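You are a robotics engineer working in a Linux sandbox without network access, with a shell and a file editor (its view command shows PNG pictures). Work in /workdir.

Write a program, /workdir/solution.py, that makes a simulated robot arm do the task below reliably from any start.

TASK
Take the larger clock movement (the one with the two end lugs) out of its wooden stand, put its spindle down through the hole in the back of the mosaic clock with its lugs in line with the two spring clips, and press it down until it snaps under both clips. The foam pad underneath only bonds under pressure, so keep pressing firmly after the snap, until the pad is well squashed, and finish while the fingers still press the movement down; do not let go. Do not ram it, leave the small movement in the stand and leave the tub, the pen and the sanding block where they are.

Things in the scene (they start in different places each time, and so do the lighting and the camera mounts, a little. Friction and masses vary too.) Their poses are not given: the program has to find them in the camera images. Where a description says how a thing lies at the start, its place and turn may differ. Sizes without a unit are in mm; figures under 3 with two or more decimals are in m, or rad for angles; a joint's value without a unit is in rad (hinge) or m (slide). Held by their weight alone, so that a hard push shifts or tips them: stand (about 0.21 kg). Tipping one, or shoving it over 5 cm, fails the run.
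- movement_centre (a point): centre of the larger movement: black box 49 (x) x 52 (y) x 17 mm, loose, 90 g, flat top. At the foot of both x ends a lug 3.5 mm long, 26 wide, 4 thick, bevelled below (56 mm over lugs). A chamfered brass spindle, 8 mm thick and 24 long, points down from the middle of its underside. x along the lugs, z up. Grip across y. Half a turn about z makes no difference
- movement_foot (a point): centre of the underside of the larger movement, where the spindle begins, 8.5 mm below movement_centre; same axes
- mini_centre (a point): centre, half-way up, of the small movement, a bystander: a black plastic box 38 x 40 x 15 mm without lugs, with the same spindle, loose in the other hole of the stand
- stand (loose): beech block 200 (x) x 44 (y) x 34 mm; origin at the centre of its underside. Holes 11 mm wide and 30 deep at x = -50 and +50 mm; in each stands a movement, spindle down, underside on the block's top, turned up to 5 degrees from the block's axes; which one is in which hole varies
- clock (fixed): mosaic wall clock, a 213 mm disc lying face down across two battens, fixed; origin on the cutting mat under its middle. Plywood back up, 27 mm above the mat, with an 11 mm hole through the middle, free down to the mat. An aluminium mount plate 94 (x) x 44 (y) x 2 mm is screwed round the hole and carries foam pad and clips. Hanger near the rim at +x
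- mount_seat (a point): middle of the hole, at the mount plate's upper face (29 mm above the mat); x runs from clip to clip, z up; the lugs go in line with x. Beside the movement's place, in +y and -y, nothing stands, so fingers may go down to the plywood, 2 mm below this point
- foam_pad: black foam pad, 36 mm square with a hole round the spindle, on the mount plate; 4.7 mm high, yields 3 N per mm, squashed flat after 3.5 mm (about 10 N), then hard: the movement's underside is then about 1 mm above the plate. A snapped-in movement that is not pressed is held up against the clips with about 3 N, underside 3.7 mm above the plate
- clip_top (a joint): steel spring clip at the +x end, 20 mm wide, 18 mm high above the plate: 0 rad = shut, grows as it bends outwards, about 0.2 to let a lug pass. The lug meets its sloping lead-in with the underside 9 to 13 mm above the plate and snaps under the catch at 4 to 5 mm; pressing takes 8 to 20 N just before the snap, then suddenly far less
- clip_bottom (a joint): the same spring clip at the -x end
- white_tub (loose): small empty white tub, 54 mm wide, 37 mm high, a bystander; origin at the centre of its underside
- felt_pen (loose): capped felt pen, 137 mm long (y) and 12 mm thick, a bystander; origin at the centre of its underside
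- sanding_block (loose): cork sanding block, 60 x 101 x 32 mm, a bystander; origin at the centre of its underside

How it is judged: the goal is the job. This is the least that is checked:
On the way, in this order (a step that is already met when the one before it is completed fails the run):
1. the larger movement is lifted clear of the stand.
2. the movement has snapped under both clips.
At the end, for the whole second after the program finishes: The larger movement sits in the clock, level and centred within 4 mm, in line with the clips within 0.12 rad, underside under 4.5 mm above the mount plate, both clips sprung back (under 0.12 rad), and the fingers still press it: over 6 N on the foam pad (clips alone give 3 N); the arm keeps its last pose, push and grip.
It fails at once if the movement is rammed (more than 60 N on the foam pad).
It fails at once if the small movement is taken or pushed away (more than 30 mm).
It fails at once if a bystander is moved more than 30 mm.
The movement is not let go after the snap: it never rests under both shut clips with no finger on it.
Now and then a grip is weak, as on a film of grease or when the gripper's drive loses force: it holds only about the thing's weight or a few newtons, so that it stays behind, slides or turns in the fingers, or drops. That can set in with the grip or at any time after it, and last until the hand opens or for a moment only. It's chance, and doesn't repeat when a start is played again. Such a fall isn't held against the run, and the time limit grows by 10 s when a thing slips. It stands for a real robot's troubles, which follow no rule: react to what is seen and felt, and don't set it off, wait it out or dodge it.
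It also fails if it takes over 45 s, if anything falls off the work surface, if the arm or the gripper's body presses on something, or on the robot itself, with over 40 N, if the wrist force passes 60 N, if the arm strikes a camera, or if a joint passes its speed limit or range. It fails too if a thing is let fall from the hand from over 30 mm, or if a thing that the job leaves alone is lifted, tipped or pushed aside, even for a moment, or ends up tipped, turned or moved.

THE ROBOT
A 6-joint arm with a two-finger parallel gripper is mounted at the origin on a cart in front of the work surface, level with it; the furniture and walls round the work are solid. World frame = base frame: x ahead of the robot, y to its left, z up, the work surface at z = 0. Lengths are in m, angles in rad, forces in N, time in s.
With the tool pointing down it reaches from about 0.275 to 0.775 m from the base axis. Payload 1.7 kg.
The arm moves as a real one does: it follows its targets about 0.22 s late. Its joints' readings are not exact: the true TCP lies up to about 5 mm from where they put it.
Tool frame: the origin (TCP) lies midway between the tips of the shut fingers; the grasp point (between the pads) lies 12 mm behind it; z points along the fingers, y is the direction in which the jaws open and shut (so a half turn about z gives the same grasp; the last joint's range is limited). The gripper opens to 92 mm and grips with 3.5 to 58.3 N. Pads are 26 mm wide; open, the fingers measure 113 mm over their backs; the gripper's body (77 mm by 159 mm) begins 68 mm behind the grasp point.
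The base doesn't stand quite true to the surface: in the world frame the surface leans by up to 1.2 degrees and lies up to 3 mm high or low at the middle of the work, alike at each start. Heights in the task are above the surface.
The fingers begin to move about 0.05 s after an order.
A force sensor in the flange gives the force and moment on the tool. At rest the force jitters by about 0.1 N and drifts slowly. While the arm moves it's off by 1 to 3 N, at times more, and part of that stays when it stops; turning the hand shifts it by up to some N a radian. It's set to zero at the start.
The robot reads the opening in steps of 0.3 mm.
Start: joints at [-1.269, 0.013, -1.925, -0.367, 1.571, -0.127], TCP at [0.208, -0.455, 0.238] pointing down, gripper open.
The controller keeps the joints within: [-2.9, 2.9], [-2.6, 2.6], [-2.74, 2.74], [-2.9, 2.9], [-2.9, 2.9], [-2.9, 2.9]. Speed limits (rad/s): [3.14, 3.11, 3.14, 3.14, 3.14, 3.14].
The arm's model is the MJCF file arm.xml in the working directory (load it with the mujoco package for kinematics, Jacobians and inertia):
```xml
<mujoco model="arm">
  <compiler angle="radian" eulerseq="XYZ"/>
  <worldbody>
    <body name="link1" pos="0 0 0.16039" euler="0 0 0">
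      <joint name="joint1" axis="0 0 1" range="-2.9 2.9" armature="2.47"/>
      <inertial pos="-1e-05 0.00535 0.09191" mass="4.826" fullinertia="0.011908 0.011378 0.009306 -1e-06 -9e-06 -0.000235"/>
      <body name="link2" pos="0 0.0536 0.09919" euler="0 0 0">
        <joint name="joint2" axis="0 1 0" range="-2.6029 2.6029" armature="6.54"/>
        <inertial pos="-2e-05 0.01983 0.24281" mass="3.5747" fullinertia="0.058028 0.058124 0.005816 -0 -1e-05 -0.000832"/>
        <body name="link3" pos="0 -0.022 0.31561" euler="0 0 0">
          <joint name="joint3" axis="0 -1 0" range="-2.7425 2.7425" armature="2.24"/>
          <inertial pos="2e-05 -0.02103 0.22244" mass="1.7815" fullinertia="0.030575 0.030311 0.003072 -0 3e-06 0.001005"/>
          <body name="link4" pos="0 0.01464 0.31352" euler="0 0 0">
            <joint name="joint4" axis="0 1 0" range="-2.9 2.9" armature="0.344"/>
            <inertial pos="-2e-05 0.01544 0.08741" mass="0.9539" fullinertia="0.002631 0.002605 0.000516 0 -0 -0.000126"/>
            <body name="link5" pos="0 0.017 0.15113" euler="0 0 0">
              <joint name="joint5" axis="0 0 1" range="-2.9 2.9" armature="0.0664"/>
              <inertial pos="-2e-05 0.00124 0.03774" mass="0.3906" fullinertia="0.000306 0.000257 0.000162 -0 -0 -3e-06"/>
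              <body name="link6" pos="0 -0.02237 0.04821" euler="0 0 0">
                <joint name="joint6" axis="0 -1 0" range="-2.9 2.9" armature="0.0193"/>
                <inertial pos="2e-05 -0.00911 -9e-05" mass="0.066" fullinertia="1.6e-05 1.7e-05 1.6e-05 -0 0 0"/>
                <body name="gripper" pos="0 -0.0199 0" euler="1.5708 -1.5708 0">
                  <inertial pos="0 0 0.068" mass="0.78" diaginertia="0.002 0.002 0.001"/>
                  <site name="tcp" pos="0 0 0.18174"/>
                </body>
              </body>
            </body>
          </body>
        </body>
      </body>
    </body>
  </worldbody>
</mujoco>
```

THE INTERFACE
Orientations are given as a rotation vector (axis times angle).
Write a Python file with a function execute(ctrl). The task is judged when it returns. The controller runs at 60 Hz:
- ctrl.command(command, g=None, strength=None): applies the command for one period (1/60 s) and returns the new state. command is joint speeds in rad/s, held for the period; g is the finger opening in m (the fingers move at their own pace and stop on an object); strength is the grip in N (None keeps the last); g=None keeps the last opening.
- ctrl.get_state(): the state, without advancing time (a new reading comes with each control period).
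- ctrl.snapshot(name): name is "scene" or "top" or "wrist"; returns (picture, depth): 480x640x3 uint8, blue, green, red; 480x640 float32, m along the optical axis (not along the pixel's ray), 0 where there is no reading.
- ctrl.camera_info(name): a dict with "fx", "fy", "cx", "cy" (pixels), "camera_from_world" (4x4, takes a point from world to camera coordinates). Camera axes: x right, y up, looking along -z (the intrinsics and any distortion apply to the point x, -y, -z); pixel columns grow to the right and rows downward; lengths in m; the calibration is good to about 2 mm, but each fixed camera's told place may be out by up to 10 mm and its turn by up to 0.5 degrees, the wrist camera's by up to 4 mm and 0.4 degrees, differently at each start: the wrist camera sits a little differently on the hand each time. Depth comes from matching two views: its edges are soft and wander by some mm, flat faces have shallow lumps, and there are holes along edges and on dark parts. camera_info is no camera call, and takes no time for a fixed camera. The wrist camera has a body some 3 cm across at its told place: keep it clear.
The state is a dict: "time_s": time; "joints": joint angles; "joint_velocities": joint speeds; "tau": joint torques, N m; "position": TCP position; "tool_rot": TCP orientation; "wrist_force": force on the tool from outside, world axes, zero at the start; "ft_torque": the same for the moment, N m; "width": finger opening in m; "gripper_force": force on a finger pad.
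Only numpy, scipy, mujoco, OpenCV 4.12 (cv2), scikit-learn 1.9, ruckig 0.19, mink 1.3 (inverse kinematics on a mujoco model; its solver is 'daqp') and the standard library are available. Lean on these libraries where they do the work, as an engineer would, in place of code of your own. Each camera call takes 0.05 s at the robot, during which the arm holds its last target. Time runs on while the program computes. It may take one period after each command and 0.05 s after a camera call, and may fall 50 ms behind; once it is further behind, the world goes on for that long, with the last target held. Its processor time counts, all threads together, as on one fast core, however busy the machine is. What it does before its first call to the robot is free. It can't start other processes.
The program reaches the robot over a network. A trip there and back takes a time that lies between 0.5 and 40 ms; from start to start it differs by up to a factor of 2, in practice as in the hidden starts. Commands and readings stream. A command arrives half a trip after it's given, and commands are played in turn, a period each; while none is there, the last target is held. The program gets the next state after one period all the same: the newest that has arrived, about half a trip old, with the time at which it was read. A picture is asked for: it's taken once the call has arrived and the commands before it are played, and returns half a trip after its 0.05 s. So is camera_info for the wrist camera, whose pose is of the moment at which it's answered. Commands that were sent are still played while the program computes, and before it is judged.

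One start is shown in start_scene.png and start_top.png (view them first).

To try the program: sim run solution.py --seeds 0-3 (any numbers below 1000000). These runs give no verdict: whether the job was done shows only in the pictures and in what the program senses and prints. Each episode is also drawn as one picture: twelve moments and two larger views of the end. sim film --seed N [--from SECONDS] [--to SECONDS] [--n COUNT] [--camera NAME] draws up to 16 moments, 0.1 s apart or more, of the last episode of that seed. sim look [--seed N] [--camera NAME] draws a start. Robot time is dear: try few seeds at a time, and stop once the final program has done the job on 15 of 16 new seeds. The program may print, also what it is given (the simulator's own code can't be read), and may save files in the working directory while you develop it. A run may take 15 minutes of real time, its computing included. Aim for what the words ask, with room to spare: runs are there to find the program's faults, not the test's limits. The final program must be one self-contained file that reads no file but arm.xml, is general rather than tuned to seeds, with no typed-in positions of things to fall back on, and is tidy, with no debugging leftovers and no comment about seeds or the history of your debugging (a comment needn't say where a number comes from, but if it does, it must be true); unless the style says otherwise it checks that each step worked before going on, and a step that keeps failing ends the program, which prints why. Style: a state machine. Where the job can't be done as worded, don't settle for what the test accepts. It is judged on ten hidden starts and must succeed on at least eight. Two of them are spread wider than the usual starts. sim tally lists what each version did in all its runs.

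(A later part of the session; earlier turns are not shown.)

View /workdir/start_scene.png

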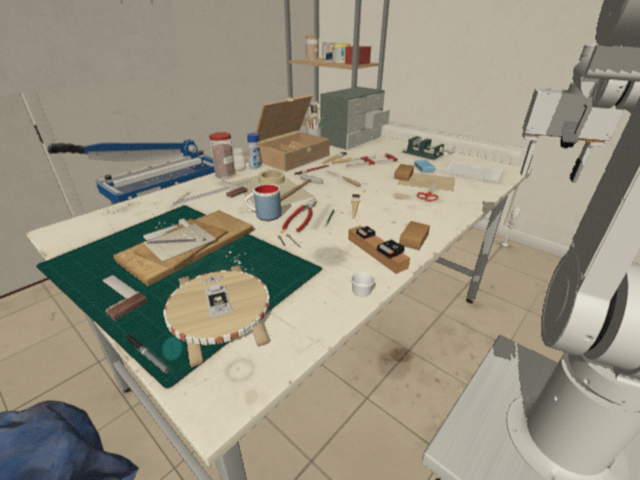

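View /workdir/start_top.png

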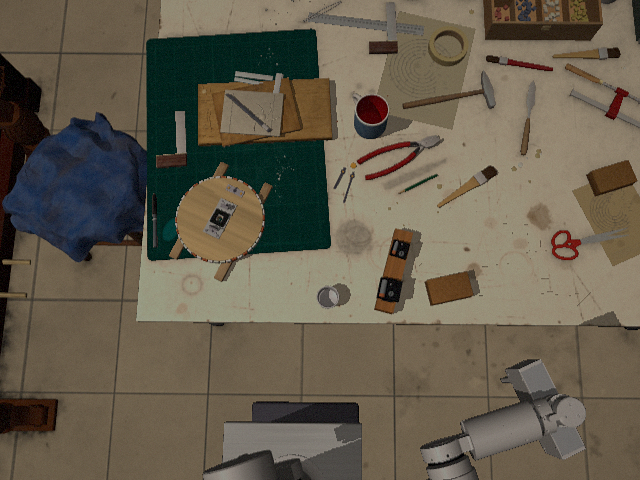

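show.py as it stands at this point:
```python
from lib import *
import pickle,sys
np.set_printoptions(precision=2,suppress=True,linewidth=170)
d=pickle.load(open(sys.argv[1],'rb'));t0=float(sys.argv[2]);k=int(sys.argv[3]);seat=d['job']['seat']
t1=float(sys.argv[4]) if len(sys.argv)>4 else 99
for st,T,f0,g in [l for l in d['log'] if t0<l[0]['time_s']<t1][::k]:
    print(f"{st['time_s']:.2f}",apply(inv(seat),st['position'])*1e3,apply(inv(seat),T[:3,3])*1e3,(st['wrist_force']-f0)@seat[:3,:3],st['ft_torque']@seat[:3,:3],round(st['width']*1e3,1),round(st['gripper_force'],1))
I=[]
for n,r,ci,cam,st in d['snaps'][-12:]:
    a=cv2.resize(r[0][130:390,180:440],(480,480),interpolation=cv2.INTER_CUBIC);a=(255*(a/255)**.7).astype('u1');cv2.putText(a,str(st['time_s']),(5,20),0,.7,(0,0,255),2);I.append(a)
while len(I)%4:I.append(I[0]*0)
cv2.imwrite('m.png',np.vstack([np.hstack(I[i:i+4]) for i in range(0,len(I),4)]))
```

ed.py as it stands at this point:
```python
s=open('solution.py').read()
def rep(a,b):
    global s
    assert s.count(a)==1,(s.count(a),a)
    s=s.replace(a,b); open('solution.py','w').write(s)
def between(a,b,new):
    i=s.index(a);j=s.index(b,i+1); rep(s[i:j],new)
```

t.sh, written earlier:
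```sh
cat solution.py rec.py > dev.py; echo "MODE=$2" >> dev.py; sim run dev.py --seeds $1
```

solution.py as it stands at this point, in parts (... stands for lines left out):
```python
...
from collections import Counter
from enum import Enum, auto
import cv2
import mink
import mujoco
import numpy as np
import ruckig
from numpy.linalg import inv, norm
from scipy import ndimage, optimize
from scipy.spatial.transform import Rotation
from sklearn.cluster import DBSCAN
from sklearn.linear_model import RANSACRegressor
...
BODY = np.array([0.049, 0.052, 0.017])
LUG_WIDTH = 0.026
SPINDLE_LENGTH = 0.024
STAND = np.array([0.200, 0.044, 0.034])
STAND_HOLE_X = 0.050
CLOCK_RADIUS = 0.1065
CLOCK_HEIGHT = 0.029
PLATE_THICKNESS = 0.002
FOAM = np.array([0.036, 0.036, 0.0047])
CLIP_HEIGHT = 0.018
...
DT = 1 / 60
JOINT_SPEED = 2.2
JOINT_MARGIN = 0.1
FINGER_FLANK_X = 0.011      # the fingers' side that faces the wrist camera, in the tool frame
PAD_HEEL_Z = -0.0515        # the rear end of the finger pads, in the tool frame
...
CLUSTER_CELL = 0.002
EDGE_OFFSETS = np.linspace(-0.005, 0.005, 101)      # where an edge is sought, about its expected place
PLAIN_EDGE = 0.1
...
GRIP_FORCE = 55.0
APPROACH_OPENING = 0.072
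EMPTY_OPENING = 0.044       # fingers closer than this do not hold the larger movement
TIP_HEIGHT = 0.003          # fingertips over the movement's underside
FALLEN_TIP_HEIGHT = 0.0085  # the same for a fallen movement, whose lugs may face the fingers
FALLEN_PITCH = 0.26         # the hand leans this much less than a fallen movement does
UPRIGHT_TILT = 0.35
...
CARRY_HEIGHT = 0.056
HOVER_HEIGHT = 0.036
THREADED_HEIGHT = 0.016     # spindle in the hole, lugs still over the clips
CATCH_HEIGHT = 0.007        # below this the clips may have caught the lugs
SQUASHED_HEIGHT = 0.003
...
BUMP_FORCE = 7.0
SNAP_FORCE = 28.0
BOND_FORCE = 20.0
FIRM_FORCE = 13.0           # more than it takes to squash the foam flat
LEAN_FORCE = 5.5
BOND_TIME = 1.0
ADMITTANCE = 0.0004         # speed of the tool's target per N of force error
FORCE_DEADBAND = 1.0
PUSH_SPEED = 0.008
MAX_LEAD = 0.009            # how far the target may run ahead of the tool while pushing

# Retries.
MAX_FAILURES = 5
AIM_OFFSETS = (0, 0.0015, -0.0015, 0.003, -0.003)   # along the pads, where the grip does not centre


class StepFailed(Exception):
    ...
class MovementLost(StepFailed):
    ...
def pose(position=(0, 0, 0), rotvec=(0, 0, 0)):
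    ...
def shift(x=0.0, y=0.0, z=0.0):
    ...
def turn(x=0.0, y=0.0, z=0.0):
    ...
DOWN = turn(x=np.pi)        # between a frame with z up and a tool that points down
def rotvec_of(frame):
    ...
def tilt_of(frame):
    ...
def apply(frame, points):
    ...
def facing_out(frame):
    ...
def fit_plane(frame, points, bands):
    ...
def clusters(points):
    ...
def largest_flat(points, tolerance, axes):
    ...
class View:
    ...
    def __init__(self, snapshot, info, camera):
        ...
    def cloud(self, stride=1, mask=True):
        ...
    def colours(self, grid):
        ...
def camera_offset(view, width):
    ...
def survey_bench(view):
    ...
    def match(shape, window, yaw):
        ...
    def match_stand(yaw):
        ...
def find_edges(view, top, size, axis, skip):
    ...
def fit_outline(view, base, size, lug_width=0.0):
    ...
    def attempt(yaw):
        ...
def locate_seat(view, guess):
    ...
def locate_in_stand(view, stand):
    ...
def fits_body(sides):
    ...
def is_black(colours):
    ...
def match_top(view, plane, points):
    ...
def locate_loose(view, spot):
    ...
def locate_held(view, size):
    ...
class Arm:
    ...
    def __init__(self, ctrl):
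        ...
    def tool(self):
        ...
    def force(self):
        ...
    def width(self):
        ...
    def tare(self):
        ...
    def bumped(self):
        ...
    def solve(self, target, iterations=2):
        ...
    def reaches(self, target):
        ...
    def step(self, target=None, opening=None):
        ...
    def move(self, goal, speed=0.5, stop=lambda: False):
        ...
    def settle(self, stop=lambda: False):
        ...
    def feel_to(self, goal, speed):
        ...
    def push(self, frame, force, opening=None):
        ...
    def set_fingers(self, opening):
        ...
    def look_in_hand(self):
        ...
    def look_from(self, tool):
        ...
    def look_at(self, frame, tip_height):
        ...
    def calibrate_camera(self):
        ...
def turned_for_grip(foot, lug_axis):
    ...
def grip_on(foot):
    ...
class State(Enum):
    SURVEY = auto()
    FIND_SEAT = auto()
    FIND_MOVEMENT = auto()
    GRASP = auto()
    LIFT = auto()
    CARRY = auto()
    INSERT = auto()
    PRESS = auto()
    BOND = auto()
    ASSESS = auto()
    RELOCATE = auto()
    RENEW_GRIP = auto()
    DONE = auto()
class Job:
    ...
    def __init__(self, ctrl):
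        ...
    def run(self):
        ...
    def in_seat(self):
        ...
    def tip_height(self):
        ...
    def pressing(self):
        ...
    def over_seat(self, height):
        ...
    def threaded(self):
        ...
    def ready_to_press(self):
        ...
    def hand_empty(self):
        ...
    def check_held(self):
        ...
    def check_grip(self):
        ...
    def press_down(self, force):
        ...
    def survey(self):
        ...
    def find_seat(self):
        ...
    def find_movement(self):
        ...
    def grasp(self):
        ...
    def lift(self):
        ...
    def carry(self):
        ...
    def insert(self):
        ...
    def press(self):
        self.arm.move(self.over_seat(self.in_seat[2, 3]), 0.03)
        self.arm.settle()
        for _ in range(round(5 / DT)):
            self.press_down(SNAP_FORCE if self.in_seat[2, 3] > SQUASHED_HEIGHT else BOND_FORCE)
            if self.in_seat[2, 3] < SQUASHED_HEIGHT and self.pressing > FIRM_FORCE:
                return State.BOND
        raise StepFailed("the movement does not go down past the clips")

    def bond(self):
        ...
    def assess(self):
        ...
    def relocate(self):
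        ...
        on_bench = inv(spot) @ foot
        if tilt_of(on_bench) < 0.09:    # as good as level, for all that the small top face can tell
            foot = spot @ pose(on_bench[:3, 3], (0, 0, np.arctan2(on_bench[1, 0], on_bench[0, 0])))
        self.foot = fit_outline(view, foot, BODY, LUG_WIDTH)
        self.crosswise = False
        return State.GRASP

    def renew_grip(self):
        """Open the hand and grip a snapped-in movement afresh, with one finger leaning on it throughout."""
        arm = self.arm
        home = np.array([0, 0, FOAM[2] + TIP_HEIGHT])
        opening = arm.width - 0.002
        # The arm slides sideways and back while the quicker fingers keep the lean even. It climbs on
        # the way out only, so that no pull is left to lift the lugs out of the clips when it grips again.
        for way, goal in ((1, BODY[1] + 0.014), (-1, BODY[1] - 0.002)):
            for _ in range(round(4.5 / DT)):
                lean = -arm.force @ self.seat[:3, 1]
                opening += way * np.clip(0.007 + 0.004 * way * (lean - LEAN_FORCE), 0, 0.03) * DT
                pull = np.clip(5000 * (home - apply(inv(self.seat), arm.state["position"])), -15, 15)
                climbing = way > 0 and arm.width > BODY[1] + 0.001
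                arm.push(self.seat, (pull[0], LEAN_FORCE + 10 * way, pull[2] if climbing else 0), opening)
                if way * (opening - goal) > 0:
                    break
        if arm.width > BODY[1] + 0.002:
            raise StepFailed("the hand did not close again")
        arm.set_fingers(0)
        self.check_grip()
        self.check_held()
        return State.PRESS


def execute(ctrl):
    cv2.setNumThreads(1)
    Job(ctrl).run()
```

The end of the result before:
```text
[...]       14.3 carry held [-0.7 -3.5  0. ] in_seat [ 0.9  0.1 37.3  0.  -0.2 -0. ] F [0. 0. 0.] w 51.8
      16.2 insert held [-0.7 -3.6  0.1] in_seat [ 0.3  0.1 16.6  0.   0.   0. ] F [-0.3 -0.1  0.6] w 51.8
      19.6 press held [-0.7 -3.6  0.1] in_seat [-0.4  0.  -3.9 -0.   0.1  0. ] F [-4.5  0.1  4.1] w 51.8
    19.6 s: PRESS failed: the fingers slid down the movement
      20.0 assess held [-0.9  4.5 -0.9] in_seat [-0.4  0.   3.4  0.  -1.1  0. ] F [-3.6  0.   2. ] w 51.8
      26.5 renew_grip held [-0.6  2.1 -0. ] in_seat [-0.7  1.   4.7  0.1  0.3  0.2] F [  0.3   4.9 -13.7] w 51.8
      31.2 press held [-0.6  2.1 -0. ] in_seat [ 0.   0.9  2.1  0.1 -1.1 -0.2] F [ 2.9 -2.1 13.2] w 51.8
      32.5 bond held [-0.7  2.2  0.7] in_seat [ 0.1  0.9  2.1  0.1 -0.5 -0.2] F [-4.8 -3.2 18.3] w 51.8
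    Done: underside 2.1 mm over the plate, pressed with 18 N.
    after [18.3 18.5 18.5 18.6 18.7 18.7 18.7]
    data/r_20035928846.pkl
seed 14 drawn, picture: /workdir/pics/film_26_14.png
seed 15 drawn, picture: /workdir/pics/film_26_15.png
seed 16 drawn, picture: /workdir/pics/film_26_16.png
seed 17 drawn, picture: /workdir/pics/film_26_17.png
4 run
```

```bash
cd /workdir; python3 show.py data/r_20035928846.pkl 18.2 11 33; echo; python3 show.py data/r_19959915976.pkl 19.8 14 31
```

```text
18.22 [1.19 0.2  9.99] [ 0.69 -0.    7.61] [-0.32  0.7   2.99] [ 0.13 -0.07 -0.04] 51.8 16.7
18.40 [1.17 0.19 8.48] [ 0.69 -0.    6.14] [0.13 0.48 3.07] [ 0.11 -0.07 -0.04] 51.8 16.7
18.58 [1.13 0.2  6.99] [ 0.69 -0.    4.67] [0.38 0.69 3.12] [ 0.16 -0.07 -0.05] 51.8 16.7
18.77 [1.11 0.2  5.49] [ 0.69 -0.    3.42] [-0.32  0.71  3.44] [ 0.13 -0.06 -0.04] 51.8 16.7
18.95 [1.2 0.2 4.4] [ 0.69 -0.    2.3 ] [-1.16  0.56  4.59] [ 0.13  0.13 -0.03] 51.8 55.0
19.13 [1.07 0.17 3.19] [0.65 0.   1.29] [-1.03  0.19  3.95] [ 0.1  -0.02 -0.02] 51.8 55.0
19.32 [1.   0.12 1.96] [0.63 0.   0.26] [-0.91  0.6   1.48] [ 0.12  0.02 -0.03] 51.8 55.0
19.50 [ 0.21 -0.03 -0.1 ] [ 0.58  0.   -0.96] [-3.96 -0.15  3.73] [ 0.    0.79 -0.02] 51.8 55.0
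19.68 [ 0.35  0.01 -0.92] [ 0.4  0.  -1.4] [0.69 0.34 1.22] [ 0.16  0.05 -0.09] 51.8 55.0
19.87 [ 0.5   0.04 -1.08] [ 0.27  0.   -1.27] [-3.46 -0.37  2.15] [ 0.01  0.82 -0.03] 51.8 55.0
20.16 [ 0.49  0.05 -1.08] [ 0.01  0.38 -1.18] [-2.55 -0.17  2.07] [ 0.07  0.62 -0.04] 51.8 55.0
20.34 [ 0.49  0.04 -1.1 ] [-0.3   1.43 -1.1 ] [-2.48 -0.21  2.12] [ 0.07  0.56 -0.05] 51.8 55.0
20.52 [ 0.49  0.12 -1.04] [-0.55  2.43 -1.02] [-0.57 -3.38  1.03] [-0.54  0.15 -0.03] 51.8 55.0
20.71 [ 0.17  0.97 -1.06] [-0.6   3.22 -1.02] [ 1.49 -3.52  0.47] [-0.61 -0.14 -0.06] 51.8 55.0
20.89 [-0.29  2.34 -1.05] [-0.53  4.02 -1.02] [ 2.83 -6.16  0.93] [-1.09 -0.44 -0.06] 51.8 55.0
21.07 [-0.26  2.36 -1.  ] [-0.29  4.66 -1.02] [ 3.83 -7.5   0.58] [-1.43 -0.56 -0.06] 51.8 41.2
21.26 [-0.03  2.98 -0.62] [-0.1   5.17 -0.97] [-0.37 -7.11  2.08] [-1.32  0.01 -0.03] 53.0 3.5
21.44 [-0.05  4.2  -0.28] [-0.1   5.77  0.17] [ 1.91 -4.61 -0.32] [-0.78 -0.32 -0.  ] 55.5 2.3
21.62 [-0.16  4.85 -0.18] [0.01 6.46 1.15] [ 2.72 -5.25 -1.87] [-0.81 -0.55 -0.  ] 56.8 2.5
21.81 [-0.28  5.41 -0.08] [0.22 7.14 2.04] [ 2.9  -5.3  -2.21] [-0.82 -0.6   0.01] 57.7 2.5
21.99 [-0.4   5.95 -0.01] [0.49 7.82 2.92] [ 3.24 -5.12 -2.58] [-0.83 -0.67  0.01] 58.7 2.5
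22.18 [-0.5   6.55  0.12] [0.82 8.49 3.75] [ 2.32 -5.27 -2.86] [-0.81 -0.63  0.  ] 59.9 2.6
22.36 [-0.6   7.14  0.2 ] [1.14 9.17 4.55] [ 2.66 -5.43 -3.89] [-0.81 -0.59 -0.  ] 61.2 2.6
22.54 [-0.63  7.74  0.41] [1.46 9.83 5.33] [ 1.61 -5.89 -3.33] [-0.85 -0.4  -0.02] 62.1 2.7
22.73 [-0.69  8.41  0.9 ] [ 1.73 10.49  6.11] [ 0.55 -5.46 -3.61] [-0.85 -0.17 -0.06] 63.6 2.7
22.91 [-0.64  9.07  1.43] [ 1.91 11.16  6.88] [-0.75 -5.94 -3.72] [-0.86 -0.08 -0.08] 64.9 2.8
23.09 [-0.56  9.7   2.07] [ 2.03 11.2   7.22] [-0.38 -6.61 -3.87] [-1.   -0.02 -0.08] 65.8 3.1
23.27 [-0.53  9.65  2.22] [ 2.16 10.39  7.  ] [ 0.17 -8.63 -4.13] [-1.49 -0.1  -0.05] 65.5 4.2
23.46 [-0.48  9.61  2.31] [2.29 9.47 6.79] [ 0.03 -8.92 -3.9 ] [-1.51 -0.1  -0.05] 65.5 4.3
23.64 [-0.49  9.65  2.3 ] [2.41 8.54 6.58] [ 0.2  -9.12 -3.94] [-1.53 -0.11 -0.06] 65.5 4.3
23.82 [-0.52  9.64  2.27] [2.53 7.62 6.37] [ 0.19 -8.49 -3.31] [-1.45 -0.08 -0.06] 65.5 4.2
24.01 [-0.51  9.67  2.29] [2.63 6.71 6.17] [-0.34 -8.73 -3.35] [-1.45  0.03 -0.09] 65.5 4.1
24.19 [-0.47  9.56  2.28] [2.69 5.92 5.99] [-0.79 -6.25 -3.08] [-0.88  0.11 -0.12] 65.5 2.7
24.38 [-0.37  9.16  2.24] [2.69 5.24 5.83] [-1.44 -5.31 -2.84] [-0.8   0.19 -0.09] 64.6 2.4
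24.56 [-0.26  8.49  2.12] [2.69 4.58 5.72] [-1.58 -5.2  -2.11] [-0.84  0.28 -0.09] 63.3 2.5
24.74 [-0.25  7.81  2.13] [2.69 3.94 5.63] [-1.54 -4.95 -1.89] [-0.9   0.29 -0.1 ] 62.1 2.6
24.93 [-0.17  7.08  2.11] [2.69 3.3  5.56] [-1.49 -5.13 -1.72] [-0.98  0.29 -0.09] 60.5 2.8
25.11 [-0.12  6.42  2.1 ] [2.69 2.64 5.51] [-1.87 -5.25 -1.45] [-1.01  0.33 -0.1 ] 59.3 2.8
25.29 [-0.11  5.74  2.08] [2.68 1.98 5.47] [-1.29 -5.25 -1.99] [-1.05  0.35 -0.08] 57.7 2.9
25.48 [-0.11  5.08  2.04] [2.65 1.32 5.44] [-1.85 -5.61 -1.09] [-1.04  0.37 -0.1 ] 56.5 2.9
25.66 [-0.07  4.45  2.09] [2.63 0.67 5.41] [-1.94 -5.07 -1.25] [-1.04  0.38 -0.08] 55.2 2.9
25.84 [-0.08  3.77  2.05] [2.58 0.01 5.38] [-2.02 -5.58 -1.73] [-1.03  0.32 -0.08] 54.0 2.9
26.02 [-0.07  3.13  2.07] [ 2.53 -0.66  5.33] [-1.64 -5.35 -1.45] [-1.    0.29 -0.08] 52.7 2.8
26.21 [-0.14  2.89  2.1 ] [ 2.53 -1.25  5.24] [ 0.66 -1.24 -6.32] [-0.21 -0.13 -0.07] 51.8 43.3
26.39 [-0.27  2.19  2.42] [ 2.53 -1.29  5.21] [  0.29   4.7  -12.54] [ 1.1  -0.03 -0.03] 51.8 54.7
26.70 [ 0.35 -0.31  2.84] [ 1.71 -0.73  4.09] [ -2.15   6.35 -18.94] [ 1.49  0.4  -0.06] 51.8 54.6
26.88 [ 0.37 -0.33  2.88] [ 0.63 -0.    2.61] [ -1.16   6.2  -17.32] [ 1.48  0.37 -0.05] 51.8 54.7
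27.07 [ 0.37 -0.36  2.84] [ 0.63 -0.    2.61] [ -1.65   6.27 -16.15] [ 1.44  0.37 -0.04] 51.8 54.7
27.25 [ 0.37 -0.34  2.83] [0.59 0.34 1.28] [ -2.33   6.12 -16.48] [ 1.41  0.47 -0.04] 51.8 54.7
27.43 [ 0.42 -0.34  2.88] [ 0.47  0.69 -0.19] [ -3.81   5.43 -16.62] [ 1.29  0.84 -0.04] 51.8 54.7
27.62 [ 0.86 -0.21  2.83] [ 0.2   0.99 -1.66] [ -7.47   4.45 -10.49] [ 1.13  1.61 -0.03] 51.8 54.7
27.80 [1.41 0.03 2.59] [-0.34  1.31 -3.12] [-11.09   5.55  -4.22] [ 1.39  2.44 -0.01] 51.8 54.7
27.98 [1.72 0.29 2.26] [-1.19  1.66 -4.59] [-15.63   5.43   1.13] [1.35 3.44 0.  ] 51.8 54.8
28.17 [1.83 0.46 2.06] [-2.36  1.92 -6.06] [-18.42   3.03   6.08] [ 0.8   3.87 -0.02] 51.8 54.8
28.35 [1.84 0.61 1.88] [-3.59  2.06 -7.03] [-17.27   2.38   8.77] [ 0.64  3.63 -0.02] 51.8 54.9
28.53 [1.72 0.67 1.75] [-4.67  2.15 -7.16] [-12.5    2.69   8.47] [ 0.67  2.7  -0.01] 51.8 54.9
28.72 [1.62 0.66 1.65] [-5.39  2.29 -7.28] [-7.23  3.65  7.44] [ 0.85  1.62 -0.03] 51.8 54.9
28.90 [1.51 0.63 1.58] [-5.76  2.48 -7.34] [-3.94  4.02  6.71] [ 0.91  0.92 -0.04] 51.8 54.9
29.08 [1.41 0.63 1.47] [-5.93  2.68 -7.41] [-3.2   3.41  6.75] [ 0.84  0.73 -0.03] 51.8 54.9
29.27 [1.38 0.64 1.45] [-6.01  2.86 -7.42] [-1.69  3.1   6.09] [ 0.78  0.5  -0.04] 51.8 54.9
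29.45 [1.27 0.64 1.41] [-6.03  3.01 -7.51] [-0.57  2.27  6.47] [ 0.56  0.19 -0.05] 51.8 54.9
29.63 [1.28 0.62 1.41] [-6.01  3.1  -7.54] [-0.07  2.12  6.39] [ 0.53  0.13 -0.05] 51.8 54.9
29.82 [1.25 0.6  1.37] [-5.99  3.16 -7.52] [0.09 1.84 6.54] [ 0.49  0.1  -0.03] 51.8 54.9
30.00 [1.27 0.63 1.41] [-5.97  3.21 -7.51] [0.13 1.65 6.36] [ 0.48  0.1  -0.05] 51.8 54.9
30.18 [1.24 0.63 1.36] [-5.96  3.25 -7.49] [0.23 1.48 6.64] [ 0.46  0.09 -0.05] 51.8 54.9
30.37 [1.27 0.64 1.4 ] [-5.94  3.28 -7.53] [0.02 1.37 6.66] [ 0.44  0.06 -0.03] 51.8 54.9
30.55 [1.25 0.66 1.4 ] [-5.92  3.31 -7.51] [0.34 1.47 5.96] [ 0.45  0.05 -0.07] 51.8 54.9
30.73 [0.91 0.83 1.12] [-5.88  3.32 -7.75] [ 3.25 -2.27  7.82] [-0.35 -0.59 -0.07] 51.8 54.9
30.92 [0.75 0.87 0.71] [-5.67  3.23 -8.17] [ 4.3  -1.89  8.74] [-0.19 -0.8  -0.06] 51.8 54.9
31.10 [0.56 0.85 0.18] [-5.39  3.19 -8.66] [ 5.27 -1.11  9.89] [ 0.01 -0.94 -0.08] 51.8 54.9
31.28 [0.7  0.91 0.  ] [-5.14  3.15 -8.91] [ 1.79 -2.   14.86] [-0.12 -0.22 -0.04] 51.8 54.9
31.47 [ 0.8   0.92 -0.1 ] [-5.12  3.04 -8.98] [-2.25 -3.1  17.94] [-0.31  0.59  0.02] 51.8 54.9
31.65 [ 0.85  0.93 -0.07] [-5.24  2.87 -8.98] [-3.14 -3.37 18.8 ] [-0.35  0.73  0.02] 51.8 54.9
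31.83 [ 0.85  0.94 -0.08] [-5.39  2.69 -8.99] [-2.85 -3.16 19.01] [-0.36  0.74  0.02] 51.8 54.9
32.02 [ 0.85  0.94 -0.06] [-5.55  2.51 -8.99] [-3.51 -3.41 18.52] [-0.39  0.86  0.03] 51.8 54.9
32.20 [ 0.86  0.93 -0.08] [-5.76  2.31 -8.98] [-3.97 -3.45 18.39] [-0.4   0.96  0.04] 51.8 54.9
32.50 [ 0.87  0.95 -0.07] [-5.95  2.15 -8.97] [-4.1  -3.43 18.43] [-0.4   0.94  0.05] 51.8 54.9
32.68 [ 0.84  0.93 -0.09] [-5.95  2.15 -8.97] [-3.7  -3.78 18.41] [-0.37  0.86  0.03] 51.8 54.9
32.87 [ 0.85  0.94 -0.08] [-5.95  2.15 -8.97] [-3.49 -3.82 18.71] [-0.37  0.83  0.03] 51.8 54.9

19.81 [1.8  0.62 5.  ] [-0.76 -0.2   1.25] [-7.3  -2.73 12.66] [-0.69  1.58  0.06] 51.5 55.0
20.04 [1.81 0.59 4.95] [-1.38 -0.37  0.76] [-8.1  -2.96 15.3 ] [-0.78  1.67  0.06] 51.5 55.0
20.27 [1.72 0.58 4.35] [-1.58 -0.39 -0.14] [0.76 1.59 6.7 ] [ 0.3  -0.26  0.06] 52.1 3.5
20.51 [-0.88 -0.57  0.  ] [-1.58 -0.33 -1.65] [0.55 1.92 1.23] [0.39 0.   0.08] 52.1 3.5
20.74 [-1.09 -0.68 -1.31] [-1.58 -0.24 -2.  ] [0.15 1.05 1.18] [0.29 0.01 0.09] 52.1 3.5
21.09 [-1.05 -0.69 -1.6 ] [-1.55 -0.14 -1.99] [-0.41  0.12  1.1 ] [0.11 0.06 0.1 ] 52.1 3.5
21.32 [-1.05 -0.68 -1.71] [-1.21  1.25 -1.93] [0.1  0.81 3.04] [ 0.17 -0.02  0.08] 52.1 3.5
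21.56 [-0.5   0.3  -1.71] [-0.98  2.55 -1.69] [-2.26 -1.63  3.14] [-0.31  0.36  0.06] 52.1 3.5
21.79 [-0.54  1.55 -1.7 ] [-0.98  3.66 -1.51] [-3.6  -6.03  4.31] [-1.2   0.65  0.03] 52.1 3.5
22.02 [-0.5   2.08 -1.67] [-1.02  4.41 -1.19] [-3.63 -7.01  4.05] [-1.39  0.71  0.03] 53.0 3.5
22.26 [-0.74  3.09 -1.43] [-1.    5.19  0.41] [-0.14 -3.46 -0.08] [-0.68  0.05  0.05] 54.6 1.9
22.49 [-1.11  3.78 -1.35] [-0.67  6.1   1.69] [-0.3  -5.24 -1.23] [-0.94 -0.02  0.05] 55.5 2.6
22.73 [-1.33  4.68 -1.03] [-0.19  6.98  2.8 ] [ 0.33 -5.43 -3.86] [-0.96 -0.07  0.05] 56.8 2.8
22.96 [-1.27  5.41 -0.55] [0.35 7.84 3.73] [-0.63 -5.28 -4.34] [-0.98  0.11  0.03] 58.0 2.9
23.19 [-1.06  6.21  0.1 ] [0.73 8.67 4.62] [-1.55 -5.91 -5.05] [-0.99  0.23  0.02] 59.9 3.0
23.43 [-0.8   7.18  0.85] [0.92 9.49 5.48] [-1.47 -5.62 -4.61] [-0.95  0.25  0.03] 61.5 2.8
23.66 [-0.56  7.98  1.54] [ 1.01 10.33  6.39] [-1.01 -5.82 -4.89] [-0.92  0.18  0.04] 63.3 2.7
23.89 [-0.46  8.84  2.11] [ 1.05 11.17  7.29] [-1.32 -5.61 -4.05] [-0.88  0.08  0.05] 64.9 2.6
24.12 [-0.49  9.26  2.34] [ 1.08 10.91  7.43] [-0.86 -8.51 -3.52] [-1.53  0.04  0.05] 65.5 4.1
24.36 [-0.47  9.25  2.58] [1.11 9.75 7.18] [-1.1  -8.6  -4.57] [-1.55  0.1   0.06] 65.2 4.2
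24.59 [-0.45  9.32  2.79] [1.11 8.61 6.81] [-2.21 -7.31 -5.75] [-1.25  0.31  0.02] 65.2 3.5
24.82 [-0.65  9.14  2.91] [1.21 7.67 6.42] [ 0.59 -7.22 -4.93] [-1.21 -0.3   0.09] 64.9 3.3
25.06 [-0.78  9.05  2.91] [1.53 6.59 6.12] [ 1.13 -8.68 -3.83] [-1.57 -0.34  0.09] 64.6 4.2
25.29 [-0.77  8.87  2.85] [1.85 5.62 5.87] [ 0.45 -5.17 -3.07] [-0.9  -0.12  0.06] 64.6 2.5
25.52 [-0.63  8.05  2.62] [2.05 4.78 5.69] [-1.85 -6.08 -1.56] [-1.09  0.26  0.01] 63.0 2.9
25.76 [-0.54  7.37  2.52] [2.06 3.9  5.64] [-2.26 -5.44 -0.91] [-1.04  0.36 -0.01] 61.8 2.7
25.99 [-0.51  6.54  2.52] [2.06 3.08 5.63] [-2.42 -5.08 -0.97] [-1.06  0.4  -0.01] 60.2 2.8
26.23 [-0.5   5.62  2.47] [2.06 2.25 5.63] [-2.51 -5.79 -0.9 ] [-1.14  0.41 -0.  ] 58.3 3.0
26.46 [-0.51  4.78  2.44] [2.06 1.42 5.63] [-2.45 -5.35 -0.5 ] [-1.14  0.42 -0.02] 56.5 3.0
26.69 [-0.49  3.93  2.46] [2.06 0.58 5.63] [-2.6  -5.31 -0.78] [-1.16  0.43  0.  ] 54.9 3.0
26.93 [-0.52  3.12  2.45] [ 2.06 -0.26  5.63] [-2.81 -5.35 -0.64] [-1.16  0.42  0.01] 53.4 3.0
27.16 [-0.52  2.53  2.49] [ 2.06 -1.06  5.62] [-1.24 -2.9  -2.99] [-0.7   0.13  0.01] 51.8 31.3
27.39 [-0.86  1.6   2.88] [ 2.07 -1.15  5.6 ] [ -0.14   4.57 -12.72] [ 1.   -0.04  0.05] 51.8 54.8
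27.75 [-0.15 -0.51  3.32] [-0.5  -0.06  3.18] [ -2.87   5.94 -17.44] [1.22 0.59 0.11] 51.8 54.7
27.98 [-0.13 -0.49  3.3 ] [-0.64 -0.    3.06] [ -2.54   5.74 -12.61] [1.16 0.64 0.09] 51.8 54.8
28.22 [-0.15 -0.52  3.24] [-0.75  0.27  1.86] [ -3.07   5.32 -12.18] [1.11 0.71 0.11] 51.8 54.8
28.45 [-0.1  -0.48  3.25] [-1.    0.63 -0.01] [ -5.25   3.93 -13.2 ] [0.89 1.07 0.14] 51.8 54.8
28.68 [ 0.21 -0.35  3.22] [-1.41  0.9  -1.88] [-7.61  2.56 -9.88] [0.66 1.56 0.03] 51.8 54.8
28.92 [0.72 0.03 2.9 ] [-2.25  1.06 -3.74] [-13.55   2.73  -2.34] [0.7  2.9  0.11] 51.8 54.8
29.15 [0.81 0.38 2.58] [-3.56  1.14 -5.61] [-17.1   -0.46   4.66] [0.08 3.53 0.09] 51.8 54.9
29.38 [0.82 0.57 2.39] [-5.02  1.13 -6.5 ] [-15.85  -1.46   7.65] [-0.21  3.28  0.08] 51.8 54.9
29.62 [0.71 0.57 2.28] [-6.17  1.12 -6.64] [-9.83  0.44  7.05] [0.16 2.1  0.08] 51.8 54.9
29.85 [0.55 0.54 2.09] [-6.83  1.13 -6.76] [-5.38  1.64  6.6 ] [0.45 1.21 0.05] 51.8 54.9
30.08 [0.44 0.54 1.99] [-7.15  1.22 -6.85] [-3.43  2.26  6.33] [0.56 0.71 0.06] 51.8 54.9
30.32 [0.42 0.5  1.97] [-7.3   1.34 -6.93] [-2.61  2.28  6.3 ] [0.55 0.53 0.05] 51.8 54.9
30.55 [0.38 0.53 1.95] [-7.38  1.45 -6.92] [-2.25  1.94  6.17] [0.54 0.43 0.06] 51.8 54.9
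30.78 [0.38 0.5  1.93] [-7.43  1.54 -6.95] [-1.71  1.74  5.88] [0.5  0.37 0.06] 51.8 54.9
```

```bash
cd /workdir; python3 - <<'E'
from ed import *
between("    def renew_grip","\n\ndef execute",'''    def renew_grip(self):
        """Open the hand and grip a snapped-in movement afresh, with one finger leaning on it throughout.

        The arm slides sideways, up and back, while the quicker fingers keep the lean even. The hand
        closes while pushing down, since a pull would lift the lugs out from under the clips.
        """
        arm = self.arm
        opening = arm.width - 0.002
        stages = ((1, 15.0, lambda: opening > BODY[1] + 0.013),
                  (0, 15.0, lambda: self.tip_height > FOAM[2] + 0.001),
                  (-1, -LEAN_FORCE, lambda: opening < BODY[1] - 0.002))
        for way, climb, finished in stages:
            for _ in range(round(4 / DT)):
                if finished():
                    break
                lean = -arm.force @ self.seat[:3, 1]
                opening += way * np.clip(0.007 + 0.004 * way * (lean - LEAN_FORCE), 0, 0.03) * DT
                centring = -5000 * apply(inv(self.seat), arm.state["position"])[0]
                upward = climb if arm.width > BODY[1] + 0.001 else min(climb, -2.0)
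                arm.push(self.seat, (centring, LEAN_FORCE + 12 * way, upward), opening)
        if arm.width > BODY[1] + 0.002:
            raise StepFailed("the hand did not close again")
        for _ in range(round(0.3 / DT)):
            arm.push(self.seat, (0, 0, -FIRM_FORCE), opening=0)
        self.check_grip()
        self.check_held()
        return State.PRESS
''')
rep("self.over_seat(self.in_seat[2, 3]), 0.03)","self.over_seat(self.in_seat[2, 3] - 0.0015), 0.03)")
rep("MAX_LEAD = 0.009","MAX_LEAD = 0.013")
E
bash t.sh 18-19 "('weak','bond',.2)"
```

```text
seed 18: ran (35.76 s, 0.92 s of it while the program computed)
  peaks (forces smoothed over 0.04 s; joint_speed as a share of its limit): {'wrist_N': 21.84, 'joint_speed': 0.44}
  printed:
      10.5 grasp held [-1.  -3.2  0.5] in_seat [ 149.2 -460.1    0.1   -0.2    0.6   29.5] F [-0.4  0.1  0.9] w 51.8
      11.7 lift held [-0.9 -3.2  0.5] in_seat [ 148.6 -459.5   54.6   -0.1    0.7   29.5] F [ 0.1 -0.1 -1.4] w 51.8
      15.1 carry held [-0.9 -3.2  0.5] in_seat [ 0.5  0.3 36.9  0.1 -0.  -0. ] F [0. 0. 0.] w 51.8
      17.0 insert held [-0.8 -3.2  0.3] in_seat [ 0.3  0.2 16.6  0.  -0.3  0. ] F [ 0.6 -0.1  0. ] w 51.8
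      19.9 press held [-0.8 -3.2  0.3] in_seat [ 0.9  0.8  1.2  0.2 -0.2  0. ] F [-9.9 -1.2 12.9] w 51.8
    inject 20.0917
      21.0 bond held [-1.1  0.3  1.1] in_seat [-0.5  0.  -0.3  0.2  0.6  0. ] F [0.5 0.7 5.3] w 52.1
    21.0 s: BOND failed: the fingers slid down the movement
      21.5 assess held [0.1 5.7 1. ] in_seat [-0.1 -0.5  3.9  0.1  0.6  0. ] F [1.7 1.9 1. ] w 52.1
      29.1 renew_grip held [-0.6 -1.5  0.2] in_seat [ 0.1  0.3  4.2 -0.   0.2  0.1] F [-0.2  3.8 -8.2] w 51.8
      31.9 press held [-0.6 -1.5  0.2] in_seat [ 0.8  0.6  1.6  0.7 -1.2 -0.3] F [-5.5  0.4 13. ] w 51.8
      33.1 bond held [-0.7 -1.4  0.9] in_seat [ 0.7  0.5  1.6  0.8 -0.8 -0.3] F [-6.  -0.9 18.9] w 51.8
    Done: underside 1.6 mm over the plate, pressed with 19 N.
    after [19.1 18.9 18.8 18.7 18.7 18.7 18.8]
    data/r_20392159688.pkl
seed 19: ran (33.55 s, 0.92 s of it while the program computed)
  peaks (forces smoothed over 0.04 s; joint_speed as a share of its limit): {'wrist_N': 17.85, 'joint_speed': 0.45}
  printed:
      10.5 grasp held [-1.3 -3.4  0.6] in_seat [ 198.9 -320.4   -0.3   -0.1    0.6   26.3] F [-0.4  0.1  0.9] w 51.8
      11.7 lift held [-1.2 -3.4  0.4] in_seat [ 198.3 -320.2   54.5   -0.     0.6   26.3] F [-0.1  0.2 -1.3] w 51.8
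      14.5 carry held [-1.2 -3.4  0.6] in_seat [ 0.6  0.4 37.3  0.1  0.1 -0. ] F [0. 0. 0.] w 51.8
      16.4 insert held [-1.3 -3.4  0.6] in_seat [ 0.2  0.3 16.7  0.  -0.1  0. ] F [-0.3  0.  -0. ] w 51.8
      19.3 press held [-1.3 -3.4  0.6] in_seat [ 0.5  0.9  1.2  0.2 -0.2  0. ] F [-10.1  -1.7  12.9] w 51.8
    inject 19.55
      20.5 bond held [-1.2 -0.1  1.3] in_seat [0.5 0.9 1.2 0.4 0.3 0. ] F [0.2 1.2 7.8] w 52.1
    20.5 s: BOND failed: the pressure on the foam did not hold
      21.0 assess held [-1.3  1.1  1.3] in_seat [0.4 0.9 1.9 0.4 0.3 0. ] F [0.9 1.5 7.8] w 52.1
      27.6 renew_grip held [-1.3 -1.6  0.9] in_seat [-0.6  2.4  3.8  0.1  0.3  0. ] F [ 0.5  1.5 -5.5] w 51.8
      29.7 press held [-1.3 -1.6  0.9] in_seat [ 0.8  0.9  1.5  0.5 -0.6 -0. ] F [-6.5  2.9 12.9] w 51.8
      30.9 bond held [-1.4 -1.5  1.4] in_seat [ 0.7  0.8  1.5  0.7 -0.3 -0.2] F [-5.1  2.5 17.2] w 51.8
    Done: underside 1.5 mm over the plate, pressed with 17 N.
    after [17.4 17.  17.1 17.  17.1 17.1 17.2]
    data/r_20382873228.pkl
seed 18 drawn, picture: /workdir/pics/film_28_18.png
seed 19 drawn, picture: /workdir/pics/film_28_19.png
2 run
```

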